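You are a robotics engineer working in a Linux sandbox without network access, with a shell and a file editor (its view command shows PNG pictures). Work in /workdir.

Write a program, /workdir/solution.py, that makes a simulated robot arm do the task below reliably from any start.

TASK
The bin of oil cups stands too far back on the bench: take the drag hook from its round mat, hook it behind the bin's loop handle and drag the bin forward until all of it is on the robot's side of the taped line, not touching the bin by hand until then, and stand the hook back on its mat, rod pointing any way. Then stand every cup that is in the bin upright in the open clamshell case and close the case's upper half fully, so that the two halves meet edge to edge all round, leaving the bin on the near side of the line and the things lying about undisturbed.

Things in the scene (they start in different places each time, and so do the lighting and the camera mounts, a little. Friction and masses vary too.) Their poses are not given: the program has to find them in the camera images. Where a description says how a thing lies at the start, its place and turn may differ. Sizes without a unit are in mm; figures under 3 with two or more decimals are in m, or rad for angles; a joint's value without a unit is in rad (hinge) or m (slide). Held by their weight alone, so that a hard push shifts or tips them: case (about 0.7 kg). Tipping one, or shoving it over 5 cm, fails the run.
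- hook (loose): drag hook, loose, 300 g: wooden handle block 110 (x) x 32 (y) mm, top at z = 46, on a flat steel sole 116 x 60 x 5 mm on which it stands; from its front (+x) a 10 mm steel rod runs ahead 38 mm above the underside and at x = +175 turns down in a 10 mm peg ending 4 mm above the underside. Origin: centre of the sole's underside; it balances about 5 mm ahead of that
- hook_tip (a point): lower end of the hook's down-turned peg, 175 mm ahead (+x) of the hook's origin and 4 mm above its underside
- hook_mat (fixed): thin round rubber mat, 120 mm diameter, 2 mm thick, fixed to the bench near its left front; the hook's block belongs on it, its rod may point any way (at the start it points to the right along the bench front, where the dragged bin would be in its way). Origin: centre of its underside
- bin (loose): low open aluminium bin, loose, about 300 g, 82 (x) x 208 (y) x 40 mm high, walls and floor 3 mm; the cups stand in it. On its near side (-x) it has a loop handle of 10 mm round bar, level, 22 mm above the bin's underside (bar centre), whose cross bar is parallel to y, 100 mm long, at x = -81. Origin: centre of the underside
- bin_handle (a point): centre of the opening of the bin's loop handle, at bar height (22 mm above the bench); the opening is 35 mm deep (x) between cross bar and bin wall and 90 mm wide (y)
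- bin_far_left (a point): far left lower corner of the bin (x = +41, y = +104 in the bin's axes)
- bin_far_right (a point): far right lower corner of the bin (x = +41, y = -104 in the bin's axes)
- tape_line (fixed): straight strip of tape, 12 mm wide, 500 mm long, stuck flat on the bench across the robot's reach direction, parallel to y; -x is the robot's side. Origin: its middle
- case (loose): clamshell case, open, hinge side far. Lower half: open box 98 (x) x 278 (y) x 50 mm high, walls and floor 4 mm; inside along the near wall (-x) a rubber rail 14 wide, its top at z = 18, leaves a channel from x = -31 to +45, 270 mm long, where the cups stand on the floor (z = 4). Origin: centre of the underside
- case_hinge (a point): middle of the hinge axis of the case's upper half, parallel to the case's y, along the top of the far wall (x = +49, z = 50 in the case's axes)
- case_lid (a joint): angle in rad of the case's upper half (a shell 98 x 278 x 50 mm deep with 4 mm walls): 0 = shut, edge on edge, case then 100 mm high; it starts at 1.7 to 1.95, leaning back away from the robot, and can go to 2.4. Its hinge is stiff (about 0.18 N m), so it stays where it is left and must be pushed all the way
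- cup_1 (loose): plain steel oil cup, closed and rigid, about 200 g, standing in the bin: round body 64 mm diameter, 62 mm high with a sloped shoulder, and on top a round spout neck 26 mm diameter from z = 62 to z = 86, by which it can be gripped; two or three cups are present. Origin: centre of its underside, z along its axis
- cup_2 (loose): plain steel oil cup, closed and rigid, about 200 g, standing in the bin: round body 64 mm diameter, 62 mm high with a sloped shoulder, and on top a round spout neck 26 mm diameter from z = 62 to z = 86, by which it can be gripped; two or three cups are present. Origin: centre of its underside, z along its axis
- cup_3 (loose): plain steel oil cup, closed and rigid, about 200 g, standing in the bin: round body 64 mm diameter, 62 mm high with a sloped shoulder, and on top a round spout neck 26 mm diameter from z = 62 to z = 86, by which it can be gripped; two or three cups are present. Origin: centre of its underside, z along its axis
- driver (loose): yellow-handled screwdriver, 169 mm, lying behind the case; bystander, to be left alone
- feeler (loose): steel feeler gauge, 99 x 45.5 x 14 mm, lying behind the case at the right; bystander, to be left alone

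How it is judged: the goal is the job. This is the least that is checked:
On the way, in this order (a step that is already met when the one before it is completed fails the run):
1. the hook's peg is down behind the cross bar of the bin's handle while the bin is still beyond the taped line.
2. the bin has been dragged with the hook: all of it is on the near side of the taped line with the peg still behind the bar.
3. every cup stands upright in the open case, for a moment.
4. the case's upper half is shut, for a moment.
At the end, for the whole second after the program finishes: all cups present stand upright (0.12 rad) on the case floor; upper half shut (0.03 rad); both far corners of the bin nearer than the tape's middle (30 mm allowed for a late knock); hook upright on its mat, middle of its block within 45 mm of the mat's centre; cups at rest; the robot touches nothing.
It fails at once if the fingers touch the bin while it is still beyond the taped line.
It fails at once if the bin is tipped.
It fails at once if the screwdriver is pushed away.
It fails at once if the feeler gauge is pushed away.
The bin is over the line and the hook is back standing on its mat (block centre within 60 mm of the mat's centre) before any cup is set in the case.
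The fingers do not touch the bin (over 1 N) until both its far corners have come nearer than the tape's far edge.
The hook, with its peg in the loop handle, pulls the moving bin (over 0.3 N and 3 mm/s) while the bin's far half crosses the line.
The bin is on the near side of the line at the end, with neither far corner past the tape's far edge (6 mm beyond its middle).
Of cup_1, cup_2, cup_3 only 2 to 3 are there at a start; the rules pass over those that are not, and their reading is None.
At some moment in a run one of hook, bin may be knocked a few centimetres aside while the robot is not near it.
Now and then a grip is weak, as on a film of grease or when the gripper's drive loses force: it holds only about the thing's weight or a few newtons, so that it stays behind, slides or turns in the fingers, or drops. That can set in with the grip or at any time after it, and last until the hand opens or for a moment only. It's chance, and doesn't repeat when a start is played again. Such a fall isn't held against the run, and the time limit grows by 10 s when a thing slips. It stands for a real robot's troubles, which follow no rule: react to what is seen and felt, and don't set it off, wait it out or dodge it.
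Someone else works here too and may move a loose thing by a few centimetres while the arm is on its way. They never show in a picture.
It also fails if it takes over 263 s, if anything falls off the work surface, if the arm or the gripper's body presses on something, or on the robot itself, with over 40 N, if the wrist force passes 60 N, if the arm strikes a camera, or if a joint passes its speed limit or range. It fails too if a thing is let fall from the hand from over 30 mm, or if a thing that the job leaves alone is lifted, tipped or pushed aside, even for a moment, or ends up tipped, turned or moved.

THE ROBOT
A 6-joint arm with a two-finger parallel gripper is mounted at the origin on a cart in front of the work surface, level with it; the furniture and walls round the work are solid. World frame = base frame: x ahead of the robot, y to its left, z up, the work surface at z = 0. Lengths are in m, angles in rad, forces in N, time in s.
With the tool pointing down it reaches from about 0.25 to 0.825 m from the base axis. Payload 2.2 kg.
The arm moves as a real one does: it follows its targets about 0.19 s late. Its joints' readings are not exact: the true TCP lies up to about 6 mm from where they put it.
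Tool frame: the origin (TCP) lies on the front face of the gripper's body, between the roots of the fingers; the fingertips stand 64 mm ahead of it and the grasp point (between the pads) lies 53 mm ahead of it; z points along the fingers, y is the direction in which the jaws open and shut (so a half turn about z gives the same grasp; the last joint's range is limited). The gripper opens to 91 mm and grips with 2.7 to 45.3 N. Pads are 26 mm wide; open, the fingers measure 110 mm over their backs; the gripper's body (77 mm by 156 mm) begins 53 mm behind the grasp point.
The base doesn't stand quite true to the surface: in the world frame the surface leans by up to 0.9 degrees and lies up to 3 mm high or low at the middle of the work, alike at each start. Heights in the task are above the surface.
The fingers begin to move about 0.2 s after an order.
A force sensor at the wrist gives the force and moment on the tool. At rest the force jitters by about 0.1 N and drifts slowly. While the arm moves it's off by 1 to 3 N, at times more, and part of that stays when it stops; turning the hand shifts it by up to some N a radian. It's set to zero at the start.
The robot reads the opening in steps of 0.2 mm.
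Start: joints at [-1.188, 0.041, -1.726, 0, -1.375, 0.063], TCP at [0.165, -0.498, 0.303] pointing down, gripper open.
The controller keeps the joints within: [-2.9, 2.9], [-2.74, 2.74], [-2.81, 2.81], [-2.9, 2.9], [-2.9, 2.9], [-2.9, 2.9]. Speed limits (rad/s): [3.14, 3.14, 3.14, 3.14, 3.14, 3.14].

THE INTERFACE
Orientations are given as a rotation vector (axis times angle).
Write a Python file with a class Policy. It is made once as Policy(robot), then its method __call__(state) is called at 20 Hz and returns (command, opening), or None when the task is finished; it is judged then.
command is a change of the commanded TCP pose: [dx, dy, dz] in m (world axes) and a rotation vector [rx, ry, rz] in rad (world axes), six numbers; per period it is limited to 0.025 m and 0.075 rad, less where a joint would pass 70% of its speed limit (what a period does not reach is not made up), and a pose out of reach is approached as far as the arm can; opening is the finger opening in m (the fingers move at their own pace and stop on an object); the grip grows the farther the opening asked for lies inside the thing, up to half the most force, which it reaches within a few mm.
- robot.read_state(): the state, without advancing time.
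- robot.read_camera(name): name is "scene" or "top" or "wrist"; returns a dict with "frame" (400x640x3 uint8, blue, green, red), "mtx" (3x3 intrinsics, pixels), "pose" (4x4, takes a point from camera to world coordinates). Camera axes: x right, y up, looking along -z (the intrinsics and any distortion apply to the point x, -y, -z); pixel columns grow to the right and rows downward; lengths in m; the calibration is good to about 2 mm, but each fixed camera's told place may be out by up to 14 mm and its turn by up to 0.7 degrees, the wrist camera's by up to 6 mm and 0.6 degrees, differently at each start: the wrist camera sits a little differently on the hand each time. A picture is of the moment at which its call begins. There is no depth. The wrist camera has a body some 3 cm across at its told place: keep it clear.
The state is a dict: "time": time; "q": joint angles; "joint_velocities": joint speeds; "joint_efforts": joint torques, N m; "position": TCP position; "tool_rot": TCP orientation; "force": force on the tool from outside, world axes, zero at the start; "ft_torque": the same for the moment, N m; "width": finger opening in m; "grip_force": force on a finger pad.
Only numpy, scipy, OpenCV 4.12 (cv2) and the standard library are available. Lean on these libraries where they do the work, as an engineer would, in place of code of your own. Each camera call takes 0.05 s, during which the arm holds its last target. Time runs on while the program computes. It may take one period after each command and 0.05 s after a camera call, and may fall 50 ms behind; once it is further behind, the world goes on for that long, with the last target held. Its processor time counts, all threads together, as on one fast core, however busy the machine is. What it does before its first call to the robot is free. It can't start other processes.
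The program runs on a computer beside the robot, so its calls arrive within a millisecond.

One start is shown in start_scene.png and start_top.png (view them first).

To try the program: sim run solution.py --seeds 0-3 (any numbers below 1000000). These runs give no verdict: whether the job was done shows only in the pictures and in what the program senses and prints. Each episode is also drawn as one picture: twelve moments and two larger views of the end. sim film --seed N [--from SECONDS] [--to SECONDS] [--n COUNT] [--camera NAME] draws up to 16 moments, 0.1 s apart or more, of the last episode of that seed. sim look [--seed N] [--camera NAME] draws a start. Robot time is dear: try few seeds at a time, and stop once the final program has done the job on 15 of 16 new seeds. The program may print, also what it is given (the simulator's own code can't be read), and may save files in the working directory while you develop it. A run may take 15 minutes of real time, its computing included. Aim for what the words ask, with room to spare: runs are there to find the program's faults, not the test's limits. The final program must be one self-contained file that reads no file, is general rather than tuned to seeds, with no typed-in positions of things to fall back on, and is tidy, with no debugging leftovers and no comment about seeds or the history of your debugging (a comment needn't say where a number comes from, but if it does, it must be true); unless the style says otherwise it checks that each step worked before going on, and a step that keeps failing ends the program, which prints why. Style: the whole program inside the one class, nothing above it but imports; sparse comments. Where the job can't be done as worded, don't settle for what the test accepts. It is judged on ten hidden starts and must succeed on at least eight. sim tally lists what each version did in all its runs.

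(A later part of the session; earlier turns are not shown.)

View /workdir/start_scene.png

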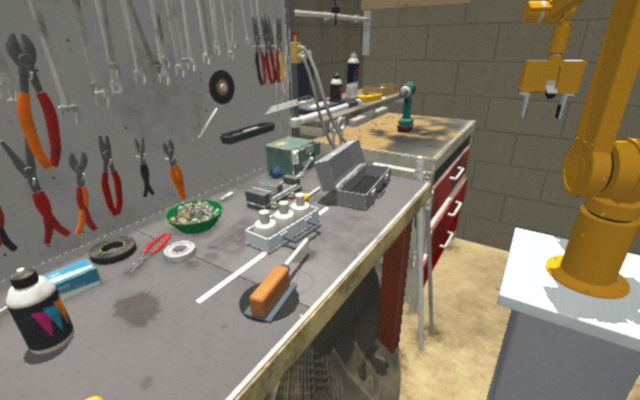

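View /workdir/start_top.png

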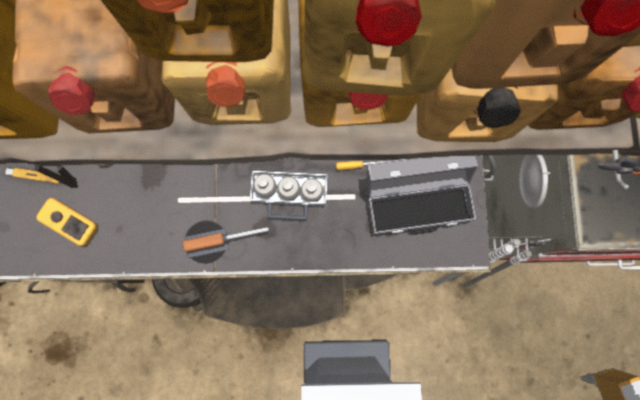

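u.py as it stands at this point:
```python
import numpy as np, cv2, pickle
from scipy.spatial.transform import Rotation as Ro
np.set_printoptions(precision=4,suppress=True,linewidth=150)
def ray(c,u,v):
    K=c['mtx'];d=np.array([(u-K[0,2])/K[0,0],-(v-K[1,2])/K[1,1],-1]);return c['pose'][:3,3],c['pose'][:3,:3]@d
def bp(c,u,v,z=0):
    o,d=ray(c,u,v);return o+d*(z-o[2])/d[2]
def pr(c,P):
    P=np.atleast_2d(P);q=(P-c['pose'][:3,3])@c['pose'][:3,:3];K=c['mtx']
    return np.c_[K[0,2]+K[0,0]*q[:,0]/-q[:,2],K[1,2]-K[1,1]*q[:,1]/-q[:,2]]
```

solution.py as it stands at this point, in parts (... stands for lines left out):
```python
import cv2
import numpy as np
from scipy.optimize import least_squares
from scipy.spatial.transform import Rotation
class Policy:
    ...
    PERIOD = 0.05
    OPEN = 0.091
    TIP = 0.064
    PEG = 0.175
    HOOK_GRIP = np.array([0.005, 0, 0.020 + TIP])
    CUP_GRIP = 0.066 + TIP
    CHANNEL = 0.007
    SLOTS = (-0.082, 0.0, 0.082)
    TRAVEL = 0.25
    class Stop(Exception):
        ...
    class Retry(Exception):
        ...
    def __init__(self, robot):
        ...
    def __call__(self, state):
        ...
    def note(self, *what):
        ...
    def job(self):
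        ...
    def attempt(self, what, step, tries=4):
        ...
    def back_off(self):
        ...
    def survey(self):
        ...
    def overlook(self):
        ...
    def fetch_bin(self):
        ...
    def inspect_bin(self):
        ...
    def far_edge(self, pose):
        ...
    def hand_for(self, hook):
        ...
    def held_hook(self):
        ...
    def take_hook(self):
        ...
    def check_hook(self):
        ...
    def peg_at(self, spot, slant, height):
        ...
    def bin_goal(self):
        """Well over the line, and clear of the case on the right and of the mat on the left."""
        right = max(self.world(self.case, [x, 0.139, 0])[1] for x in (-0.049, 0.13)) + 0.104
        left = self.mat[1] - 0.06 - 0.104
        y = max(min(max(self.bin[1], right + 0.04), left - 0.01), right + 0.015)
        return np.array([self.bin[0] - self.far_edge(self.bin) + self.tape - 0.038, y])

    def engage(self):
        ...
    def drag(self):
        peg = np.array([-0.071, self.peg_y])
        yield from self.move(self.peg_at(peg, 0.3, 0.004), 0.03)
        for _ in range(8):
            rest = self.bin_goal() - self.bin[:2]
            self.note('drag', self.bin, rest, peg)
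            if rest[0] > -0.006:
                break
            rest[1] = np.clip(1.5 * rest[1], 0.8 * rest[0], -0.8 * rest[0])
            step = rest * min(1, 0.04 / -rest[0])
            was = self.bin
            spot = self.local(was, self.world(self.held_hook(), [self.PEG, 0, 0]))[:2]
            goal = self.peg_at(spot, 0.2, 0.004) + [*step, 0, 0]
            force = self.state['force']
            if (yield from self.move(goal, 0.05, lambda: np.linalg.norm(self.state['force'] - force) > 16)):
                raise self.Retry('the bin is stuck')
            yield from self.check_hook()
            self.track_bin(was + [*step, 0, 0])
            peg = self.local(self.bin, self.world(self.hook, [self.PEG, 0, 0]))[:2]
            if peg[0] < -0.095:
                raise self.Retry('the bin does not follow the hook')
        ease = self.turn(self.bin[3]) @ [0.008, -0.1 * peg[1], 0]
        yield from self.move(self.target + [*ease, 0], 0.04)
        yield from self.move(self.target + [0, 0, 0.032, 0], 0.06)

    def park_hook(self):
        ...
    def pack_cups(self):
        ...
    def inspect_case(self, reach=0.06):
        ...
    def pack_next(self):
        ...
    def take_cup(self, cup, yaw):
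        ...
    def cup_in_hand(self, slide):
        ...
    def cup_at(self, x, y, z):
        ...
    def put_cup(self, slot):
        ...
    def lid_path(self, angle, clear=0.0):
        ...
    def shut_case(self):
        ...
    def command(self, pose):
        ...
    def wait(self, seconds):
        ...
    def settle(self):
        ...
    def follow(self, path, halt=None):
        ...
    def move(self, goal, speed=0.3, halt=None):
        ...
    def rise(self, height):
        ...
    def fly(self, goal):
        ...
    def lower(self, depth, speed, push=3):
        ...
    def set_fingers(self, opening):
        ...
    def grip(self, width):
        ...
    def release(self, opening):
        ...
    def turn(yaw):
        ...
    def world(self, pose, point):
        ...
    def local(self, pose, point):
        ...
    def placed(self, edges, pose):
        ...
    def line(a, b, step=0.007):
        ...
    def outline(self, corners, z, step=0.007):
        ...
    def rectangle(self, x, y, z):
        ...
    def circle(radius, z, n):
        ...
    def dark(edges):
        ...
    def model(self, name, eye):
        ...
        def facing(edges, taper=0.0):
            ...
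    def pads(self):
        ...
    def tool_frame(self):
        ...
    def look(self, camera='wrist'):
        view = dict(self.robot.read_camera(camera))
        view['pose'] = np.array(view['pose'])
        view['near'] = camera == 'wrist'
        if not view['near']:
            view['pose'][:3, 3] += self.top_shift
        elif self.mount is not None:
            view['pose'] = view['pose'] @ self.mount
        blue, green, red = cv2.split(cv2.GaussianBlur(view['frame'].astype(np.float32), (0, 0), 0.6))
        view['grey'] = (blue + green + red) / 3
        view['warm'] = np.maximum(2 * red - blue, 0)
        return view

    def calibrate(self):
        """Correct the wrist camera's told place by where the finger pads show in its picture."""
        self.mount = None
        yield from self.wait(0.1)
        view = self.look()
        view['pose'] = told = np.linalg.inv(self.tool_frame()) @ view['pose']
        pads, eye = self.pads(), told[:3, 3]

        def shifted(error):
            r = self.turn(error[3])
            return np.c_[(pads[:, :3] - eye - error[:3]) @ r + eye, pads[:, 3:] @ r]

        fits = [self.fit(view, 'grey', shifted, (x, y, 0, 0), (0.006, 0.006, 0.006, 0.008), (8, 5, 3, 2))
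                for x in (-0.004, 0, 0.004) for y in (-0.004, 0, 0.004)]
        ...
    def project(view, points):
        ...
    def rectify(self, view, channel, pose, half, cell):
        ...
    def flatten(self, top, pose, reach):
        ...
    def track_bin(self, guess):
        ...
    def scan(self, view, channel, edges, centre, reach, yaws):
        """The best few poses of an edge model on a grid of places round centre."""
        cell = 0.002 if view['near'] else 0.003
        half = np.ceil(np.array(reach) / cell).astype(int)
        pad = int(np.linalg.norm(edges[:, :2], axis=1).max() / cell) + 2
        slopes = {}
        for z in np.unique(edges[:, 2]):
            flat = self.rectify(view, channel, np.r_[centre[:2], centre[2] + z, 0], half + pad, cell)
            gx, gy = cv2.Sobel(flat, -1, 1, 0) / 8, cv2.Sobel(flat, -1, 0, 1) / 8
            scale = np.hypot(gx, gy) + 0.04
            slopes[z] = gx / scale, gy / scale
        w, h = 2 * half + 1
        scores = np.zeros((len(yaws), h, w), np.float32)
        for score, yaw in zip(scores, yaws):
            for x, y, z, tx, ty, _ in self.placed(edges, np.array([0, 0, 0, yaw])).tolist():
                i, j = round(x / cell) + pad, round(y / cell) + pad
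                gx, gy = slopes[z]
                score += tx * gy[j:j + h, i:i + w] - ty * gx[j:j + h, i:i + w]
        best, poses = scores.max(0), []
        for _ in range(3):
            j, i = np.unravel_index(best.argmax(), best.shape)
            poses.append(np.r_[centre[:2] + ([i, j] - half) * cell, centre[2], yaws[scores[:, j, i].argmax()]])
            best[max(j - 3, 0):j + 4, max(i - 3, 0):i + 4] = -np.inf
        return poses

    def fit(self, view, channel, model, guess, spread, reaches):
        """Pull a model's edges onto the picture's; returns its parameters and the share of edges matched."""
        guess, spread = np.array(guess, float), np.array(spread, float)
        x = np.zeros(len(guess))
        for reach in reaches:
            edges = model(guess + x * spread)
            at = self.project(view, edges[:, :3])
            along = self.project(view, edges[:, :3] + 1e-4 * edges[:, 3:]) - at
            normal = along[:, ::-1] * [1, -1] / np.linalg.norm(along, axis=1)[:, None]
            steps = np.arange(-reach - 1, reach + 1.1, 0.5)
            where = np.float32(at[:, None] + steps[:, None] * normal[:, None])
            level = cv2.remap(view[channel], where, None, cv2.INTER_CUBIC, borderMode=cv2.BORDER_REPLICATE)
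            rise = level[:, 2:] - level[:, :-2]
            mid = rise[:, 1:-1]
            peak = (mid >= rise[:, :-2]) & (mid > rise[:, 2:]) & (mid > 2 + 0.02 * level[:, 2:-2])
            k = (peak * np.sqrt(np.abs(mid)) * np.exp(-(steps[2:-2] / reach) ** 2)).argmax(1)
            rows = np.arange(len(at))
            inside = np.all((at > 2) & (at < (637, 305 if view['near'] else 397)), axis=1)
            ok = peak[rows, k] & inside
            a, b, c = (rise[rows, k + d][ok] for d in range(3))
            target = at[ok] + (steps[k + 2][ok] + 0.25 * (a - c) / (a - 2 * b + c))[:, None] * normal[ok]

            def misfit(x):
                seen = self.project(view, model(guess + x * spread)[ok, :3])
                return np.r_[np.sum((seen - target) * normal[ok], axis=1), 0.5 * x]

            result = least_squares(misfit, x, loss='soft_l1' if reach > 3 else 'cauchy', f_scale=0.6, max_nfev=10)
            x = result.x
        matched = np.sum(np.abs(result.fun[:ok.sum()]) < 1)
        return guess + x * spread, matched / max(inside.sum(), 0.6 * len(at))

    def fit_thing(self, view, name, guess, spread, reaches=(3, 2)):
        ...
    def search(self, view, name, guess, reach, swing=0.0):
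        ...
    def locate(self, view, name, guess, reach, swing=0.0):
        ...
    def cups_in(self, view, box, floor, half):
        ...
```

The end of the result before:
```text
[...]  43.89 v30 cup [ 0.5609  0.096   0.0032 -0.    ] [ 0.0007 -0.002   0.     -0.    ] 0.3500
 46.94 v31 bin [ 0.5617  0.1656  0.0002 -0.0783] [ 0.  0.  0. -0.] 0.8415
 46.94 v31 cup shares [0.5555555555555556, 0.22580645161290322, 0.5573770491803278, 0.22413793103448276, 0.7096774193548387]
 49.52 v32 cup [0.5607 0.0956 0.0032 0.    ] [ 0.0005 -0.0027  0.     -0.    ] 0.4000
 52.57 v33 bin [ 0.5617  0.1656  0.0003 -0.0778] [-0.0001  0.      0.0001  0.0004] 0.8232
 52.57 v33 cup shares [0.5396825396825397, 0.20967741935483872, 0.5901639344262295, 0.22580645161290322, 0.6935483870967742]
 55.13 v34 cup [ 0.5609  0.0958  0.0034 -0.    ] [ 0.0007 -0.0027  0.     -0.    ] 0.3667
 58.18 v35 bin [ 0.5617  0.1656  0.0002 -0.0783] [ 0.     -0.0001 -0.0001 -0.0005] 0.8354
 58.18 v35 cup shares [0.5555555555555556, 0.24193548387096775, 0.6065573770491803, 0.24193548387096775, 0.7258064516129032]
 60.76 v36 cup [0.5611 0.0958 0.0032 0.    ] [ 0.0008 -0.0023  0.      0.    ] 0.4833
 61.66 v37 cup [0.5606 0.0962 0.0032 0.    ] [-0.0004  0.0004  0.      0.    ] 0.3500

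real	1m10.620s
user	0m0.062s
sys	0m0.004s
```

```bash
cd /workdir; cat > show.py <<'E'
import sys
from u import *
from solution import Policy
P=Policy(None)
V,L,N=pickle.load(open(f'd/r{sys.argv[1]}.pkl','rb'))
ims=[]
for i in map(int,sys.argv[2:]):
    v=V[i];im=cv2.resize(v['frame'],None,fx=1.5,fy=1.5,interpolation=cv2.INTER_CUBIC)
    for n,p,sh,*_ in v['fits']:
        if sh<.33: continue
        e=P.placed(P.model(n,P.local(p,v['pose'][:3,3])),p)
        for q in P.project(v,e[:,:3]): cv2.circle(im,tuple(((q+.5)*1.5).astype(int)),1,(0,0,255),-1)
    cv2.putText(im,f"v{i} t={v['t']:.1f}",(5,590),0,.7,(255,255,255),2);ims.append(im)
if len(ims)%2: ims.append(ims[0]*0)
cv2.imwrite('d/m.png',np.vstack([np.hstack(ims[i:i+2]) for i in range(0,len(ims),2)]))
E
python3 show.py 3 19 22 26 27 28 37
```

View /workdir/d/m.png

View /workdir/pics/film_27_3.png

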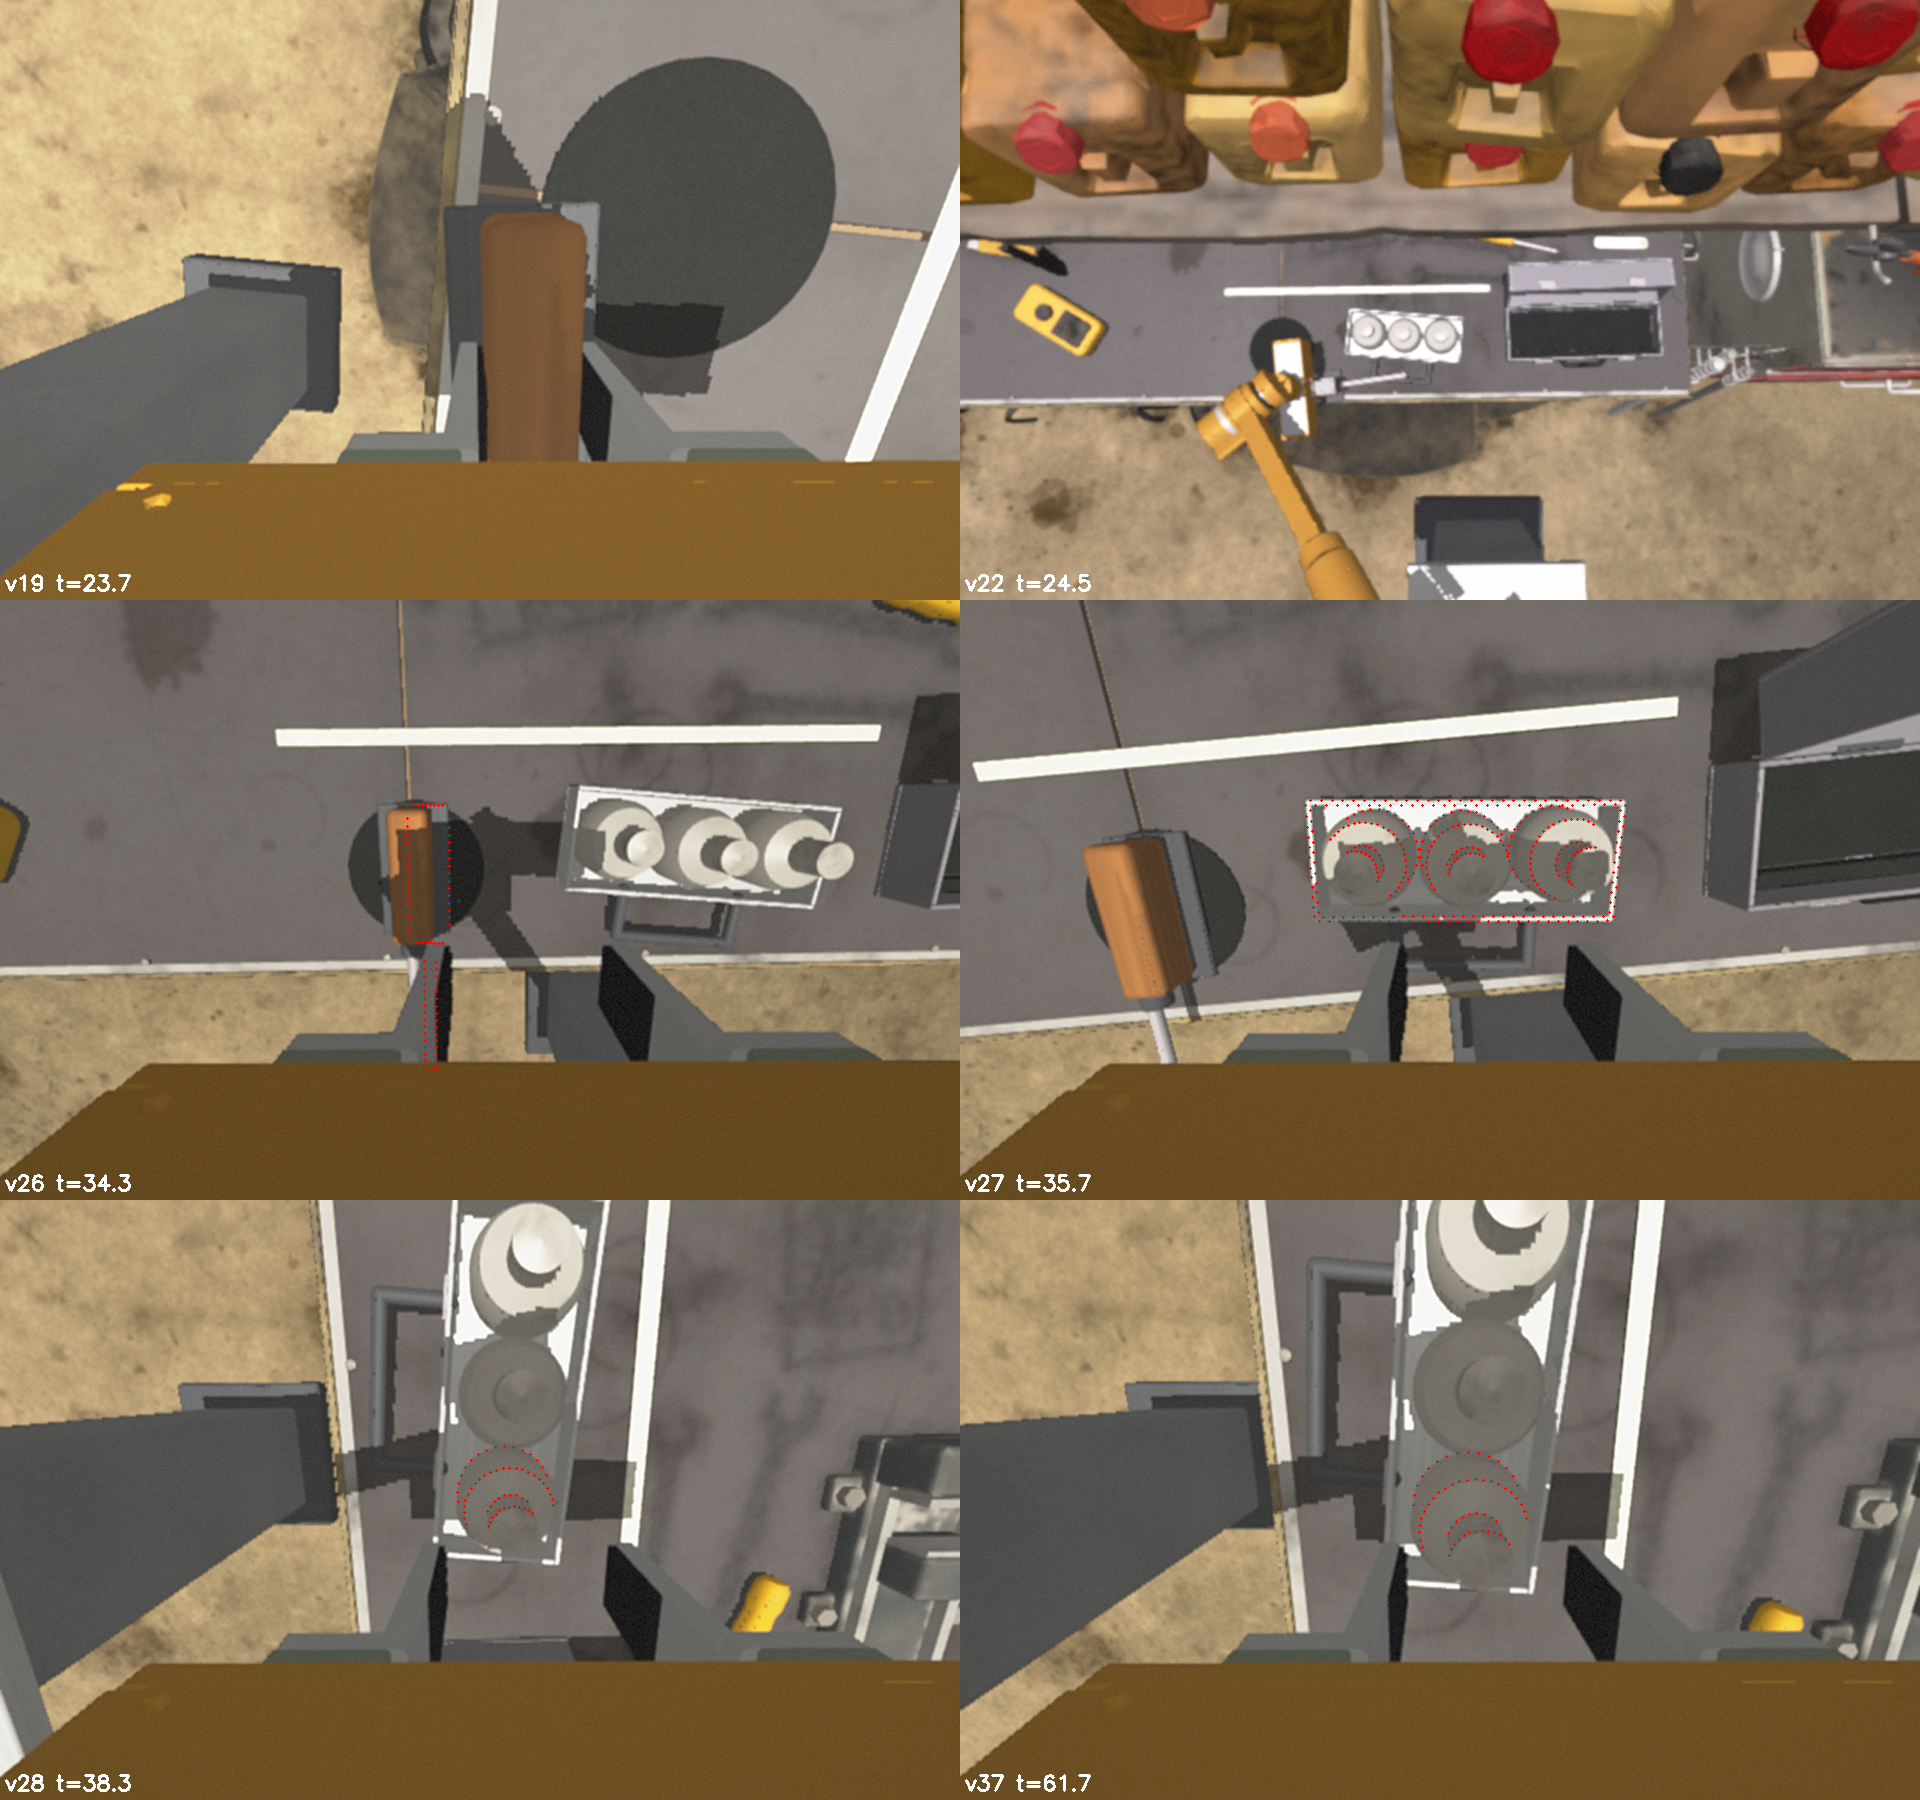

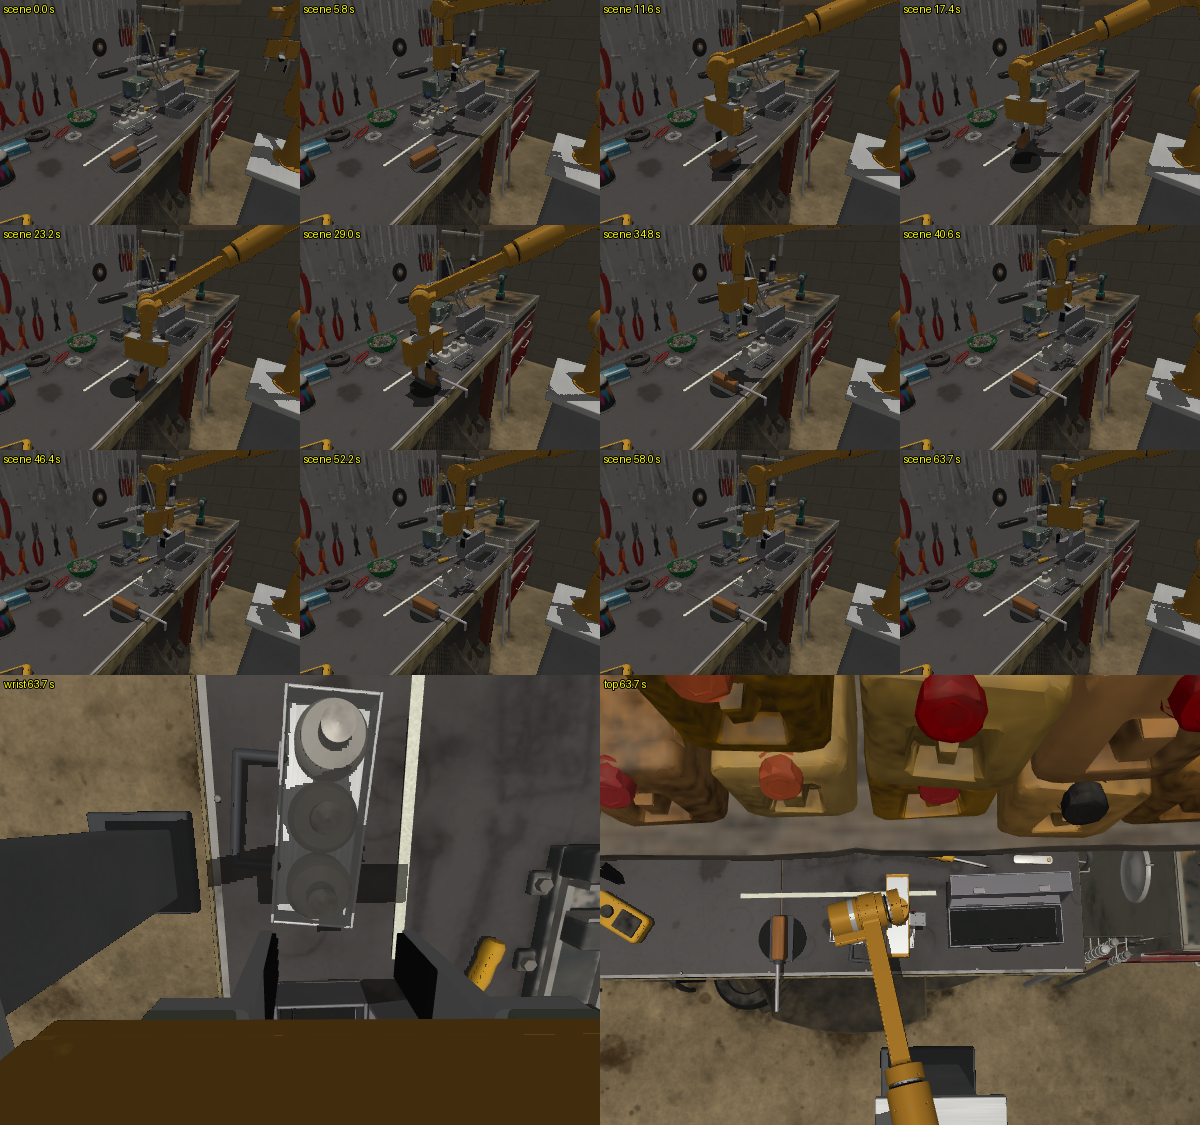

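```bash
cd /workdir; python3 - <<'E'
s=open('solution.py').read()
def rep(a,b):
    global s
    assert s.count(a)==1,a
    s=s.replace(a,b)
rep('''        view = dict(self.robot.read_camera(camera))
        view['pose'] = np.array(view['pose'])
        view['near'] = camera == 'wrist'
        if not view['near']:
            view['pose'][:3, 3] += self.top_shift
        elif self.mount is not None:
            view['pose'] = view['pose'] @ self.mount
        blue, green, red = cv2.split(cv2.GaussianBlur(view['frame'].astype(np.float32), (0, 0), 0.6))
        view['grey'] = (blue + green + red) / 3
        view['warm'] = np.maximum(2 * red - blue, 0)
        return view
''','''        view = dict(self.robot.read_camera(camera))
        view['pose'] = np.array(view['pose'])
        view['near'] = camera == 'wrist'
        if not view['near']:
            view['pose'][:3, 3] += self.top_shift
        elif self.mount is not None:
            view['pose'] = view['pose'] @ self.mount
        return self.develop(view)

    def develop(self, view):
        """Add a brightness channel, one that favours the hook's wood, and a mask of what the hand leaves clear."""
        blue, green, red = cv2.split(cv2.GaussianBlur(view['frame'].astype(np.float32), (0, 0), 0.6))
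        view['grey'] = (blue + green + red) / 3
        view['warm'] = 0.5 * view['grey'] + 300 * np.maximum((red - green) / (red + green + 20) - 0.05, 0)
        view['clear'] = np.ones(blue.shape, np.uint8)
        if view['near']:
            view['clear'][305:] = 0
        if view['near'] and self.mount is not None:
            tool, gap = self.tool_frame(), self.state['width'] / 2
            for side in (1, -1):
                finger = np.array([(x, side * y, z) for x in (-0.015, 0.015) for y, z in
                                   ((gap, 0), (gap, self.TIP), (gap + 0.009, self.TIP), (gap + 0.02, 0))])
                seen = self.project(view, finger @ tool[:3, :3].T + tool[:3, 3])
                cv2.fillConvexPoly(view['clear'], cv2.convexHull(np.int32(seen)), 0)
        return view
''')
rep('''            where = np.float32(at[:, None] + steps[:, None] * normal[:, None])
            level = cv2.remap(view[channel], where, None, cv2.INTER_CUBIC, borderMode=cv2.BORDER_REPLICATE)
''','''            where = at[:, None] + steps[:, None] * normal[:, None]
            level = np.mean([cv2.remap(view[channel], np.float32(where + side * normal[:, None, ::-1] * [1, -1]), None,
                                       cv2.INTER_CUBIC, borderMode=cv2.BORDER_REPLICATE) for side in (-2, -1, 0, 1, 2)], 0)
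''')
rep("(mid > 2 + 0.02 * level[:, 2:-2])","(mid > 0.8 + 0.005 * level[:, 2:-2])")
rep("np.sqrt(np.abs(mid))","np.sqrt(np.clip(mid, 0, 12))")
rep("inside = np.all((at > 2) & (at < (637, 305 if view['near'] else 397)), axis=1)","inside = cv2.remap(view['clear'], np.float32(at[None]), None, cv2.INTER_NEAREST)[0] > 0")
rep("scale = np.hypot(gx, gy) + 0.04","scale = np.hypot(gx, gy) + (0.02 if view['near'] else 0.04)")
rep("self.tape - 0.038","self.tape - 0.028")
rep("self.peg_at(spot, 0.2, 0.004)","self.peg_at(spot, 0.12, 0.004)")
open('solution.py','w').write(s)
E
cat > replay.py <<'E'
import sys,time
from u import *
from solution import Policy
P=Policy(None);P.mount=np.eye(4)
names=sys.argv[1].split(',')
for seed in sys.argv[2:]:
  V,L,N=pickle.load(open(f'd/r{seed}.pkl','rb'))
  for i,v in enumerate(V):
    P.state=v['st'];w=None
    for n,p,sh,g,a in v['fits']:
        if n in names:
            if w is None: w=P.develop(dict(v))
            q,s2=P.search(w,n,g,*a);print(seed,i,n,p,f'{sh:.2f} -> {s2:.2f}',((q-p)*1000).round(1))
E
python3 replay.py cup,hook,bin,case,tape,mat 3; sim film --seed 3 --from 31.5 --to 33.5 --n 4 --camera top
```

```text
3 1 case [ 0.5767 -0.1997  0.      0.0212] 0.87 -> 0.88 [-0.   0.1 -0.  -0.5]
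3 1 hook [ 0.5436  0.3851 -0.     -1.7784] 0.91 -> 0.90 [0.  0.4 0.  0.8]
3 1 mat [ 0.5409  0.3801 -0.     -1.7784] 0.81 -> 0.87 [ 0.1  0.1  0.  -0. ]
3 2 case [ 0.5657 -0.162  -0.003   0.0327] 0.92 -> 0.94 [ 0.  -0.   0.   0.1]
3 3 bin [ 0.6872  0.1648 -0.0004 -0.0689] 0.91 -> 0.95 [ 0.  -0.  -0.  -0.1]
3 3 tape [ 0.6498  0.2148 -0.0004  0.    ] 0.39 -> 0.40 [ 0.1 -0.9  0.   0. ]
3 3 cup [0.6863 0.097  0.0026 0.    ] 0.86 -> 0.92 [-0.  -0.1 -0.  -0. ]
3 3 cup [ 0.6945  0.1235  0.0026 -0.    ] 0.34 -> 0.34 [ 0.4 -0.3 -0.   0. ]
3 3 cup [ 0.688   0.1637  0.0026 -0.    ] 0.71 -> 0.87 [-0.1  0.1  0.   0. ]
3 3 cup [0.7054 0.2181 0.0026 0.    ] 0.26 -> 0.37 [ -2.3 -41.4  -0.   -0. ]
3 3 cup [ 0.6934  0.2292  0.0026 -0.    ] 0.84 -> 0.92 [-0.   0.1 -0.   0. ]
3 4 mat [ 0.54    0.3972  0.0042 -1.7784] 0.63 -> 0.72 [-0.6 -0.2 -1.7 -0. ]
3 5 bin [ 0.6874  0.1648 -0.0035 -0.0713] 0.85 -> 0.90 [ 0.   0.  -0.1 -0. ]
3 7 hook [ 0.5391  0.4023  0.0062 -1.7608] 0.89 -> 0.92 [-0.2  0.1 -6.2  2.3]
3 8 hook [ 0.5424  0.401   0.0062 -1.7586] 0.82 -> 0.94 [-0.  -0.1 -0.  -3.3]
3 9 hook [ 0.5423  0.4006  0.0062 -1.7655] 0.81 -> 0.85 [ 0.  -0.1 -0.   0. ]
3 24 bin [ 0.5619  0.1655 -0.0026 -0.0797] 0.91 -> 0.95 [-0.  -0.1 -0.1  0.1]
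3 26 hook [0.5418 0.3821 0.0062 3.1209] 0.43 -> 0.79 [-2.1 14.   0.  25.2]
3 27 bin [ 0.5617  0.1656  0.0004 -0.0788] 0.82 -> 0.86 [-0.  -0.  -0.1  0.1]
3 27 cup [ 0.5602  0.0984  0.0034 -0.    ] 0.56 -> 0.70 [-0.  -0.8 -0.   0. ]
3 27 cup [ 0.5745  0.1265  0.0034 -0.    ] 0.24 -> 0.44 [ 0.  -0.1 -0.   0. ]
3 27 cup [0.5624 0.1647 0.0034 0.    ] 0.59 -> 0.85 [-0.3 -0.5 -0.  -0. ]
3 27 cup [0.5701 0.2207 0.0034 0.    ] 0.24 -> 0.29 [  7.2 -21.    0.    0. ]
3 27 cup [ 0.5685  0.2299  0.0034 -0.    ] 0.73 -> 0.81 [-0.1  0.   0.   0. ]
3 28 cup [ 0.5607  0.0959  0.0034 -0.    ] 0.40 -> 0.77 [ 0.3 -0.7  0.   0. ]
3 29 bin [ 0.5617  0.1656  0.0002 -0.0783] 0.84 -> 0.88 [-0.  -0.   0.   0.4]
3 29 cup [ 0.5602  0.0981  0.0032 -0.    ] 0.52 -> 0.67 [-0.  -0.7 -0.   0. ]
3 29 cup [0.5742 0.1262 0.0032 0.    ] 0.21 -> 0.42 [-2.2 14.7  0.  -0. ]
3 29 cup [ 0.5623  0.1641  0.0032 -0.    ] 0.56 -> 0.84 [0.  0.2 0.  0. ]
3 29 cup [ 0.5703  0.221   0.0032 -0.    ] 0.23 -> 0.38 [  6.7 -20.    0.    0. ]
3 29 cup [ 0.5686  0.23    0.0032 -0.    ] 0.74 -> 0.84 [-0.1  0.1 -0.   0. ]
3 30 cup [ 0.5609  0.096   0.0032 -0.    ] 0.35 -> 0.80 [ 0.2 -0.8  0.   0. ]
3 31 bin [ 0.5617  0.1656  0.0002 -0.0783] 0.84 -> 0.88 [ 0.  -0.  -0.   0.2]
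3 31 cup [0.5602 0.0983 0.0032 0.    ] 0.56 -> 0.67 [-0.1 -0.7  0.  -0. ]
3 31 cup [ 0.5743  0.126   0.0032 -0.    ] 0.23 -> 0.42 [-2.3 16.2  0.   0. ]
3 31 cup [ 0.5623  0.1642  0.0032 -0.    ] 0.56 -> 0.80 [-0.   0.1 -0.   0. ]
3 31 cup [0.5766 0.2005 0.0032 0.    ] 0.22 -> 0.40 [ 0.3  0.4  0.  -0. ]
3 31 cup [0.5685 0.2301 0.0032 0.    ] 0.71 -> 0.84 [-0.1  0.  -0.   0. ]
3 32 cup [0.5607 0.0956 0.0032 0.    ] 0.40 -> 0.83 [ 0.3 -0.5  0.  -0. ]
3 33 bin [ 0.5617  0.1656  0.0003 -0.0778] 0.82 -> 0.90 [ 0.  -0.  -0.  -0.4]
3 33 cup [0.5602 0.0985 0.0033 0.    ] 0.54 -> 0.70 [-0.1 -1.  -0.  -0. ]
3 33 cup [ 0.5723  0.1414  0.0033 -0.    ] 0.21 -> 0.42 [-0.3  0.1 -0.   0. ]
3 33 cup [0.5623 0.1645 0.0034 0.    ] 0.59 -> 0.85 [ 0. -0. -0. -0.]
3 33 cup [ 0.5699  0.2207  0.0033 -0.    ] 0.23 -> 0.40 [  6.9 -19.6   0.    0. ]
3 33 cup [ 0.5686  0.2301  0.0033 -0.    ] 0.69 -> 0.82 [-0.1 -0.   0.   0. ]
3 34 cup [ 0.5609  0.0958  0.0034 -0.    ] 0.37 -> 0.80 [ 0.1 -0.7  0.  -0. ]
3 35 bin [ 0.5617  0.1656  0.0002 -0.0783] 0.84 -> 0.88 [ 0.  -0.  -0.   0.5]
3 35 cup [0.5602 0.0981 0.0032 0.    ] 0.56 -> 0.68 [-0.1 -0.6 -0.  -0. ]
3 35 cup [ 0.5745  0.1254  0.0032 -0.    ] 0.24 -> 0.39 [-2.7 16.4  0.   0. ]
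3 35 cup [ 0.5623  0.1644  0.0032 -0.    ] 0.61 -> 0.84 [-0.1 -0.   0.  -0. ]
3 35 cup [0.5705 0.2206 0.0032 0.    ] 0.24 -> 0.36 [  6.3 -19.7   0.   -0. ]
3 35 cup [ 0.5685  0.2301  0.0032 -0.    ] 0.73 -> 0.87 [-0.  0. -0.  0.]
3 36 cup [0.5611 0.0958 0.0032 0.    ] 0.48 -> 0.78 [ 0.1 -0.3  0.  -0. ]
3 37 cup [0.5606 0.0962 0.0032 0.    ] 0.35 -> 0.68 [ 0.4 -1.   0.  -0. ]
picture: /workdir/pics/part_0_3.png
```

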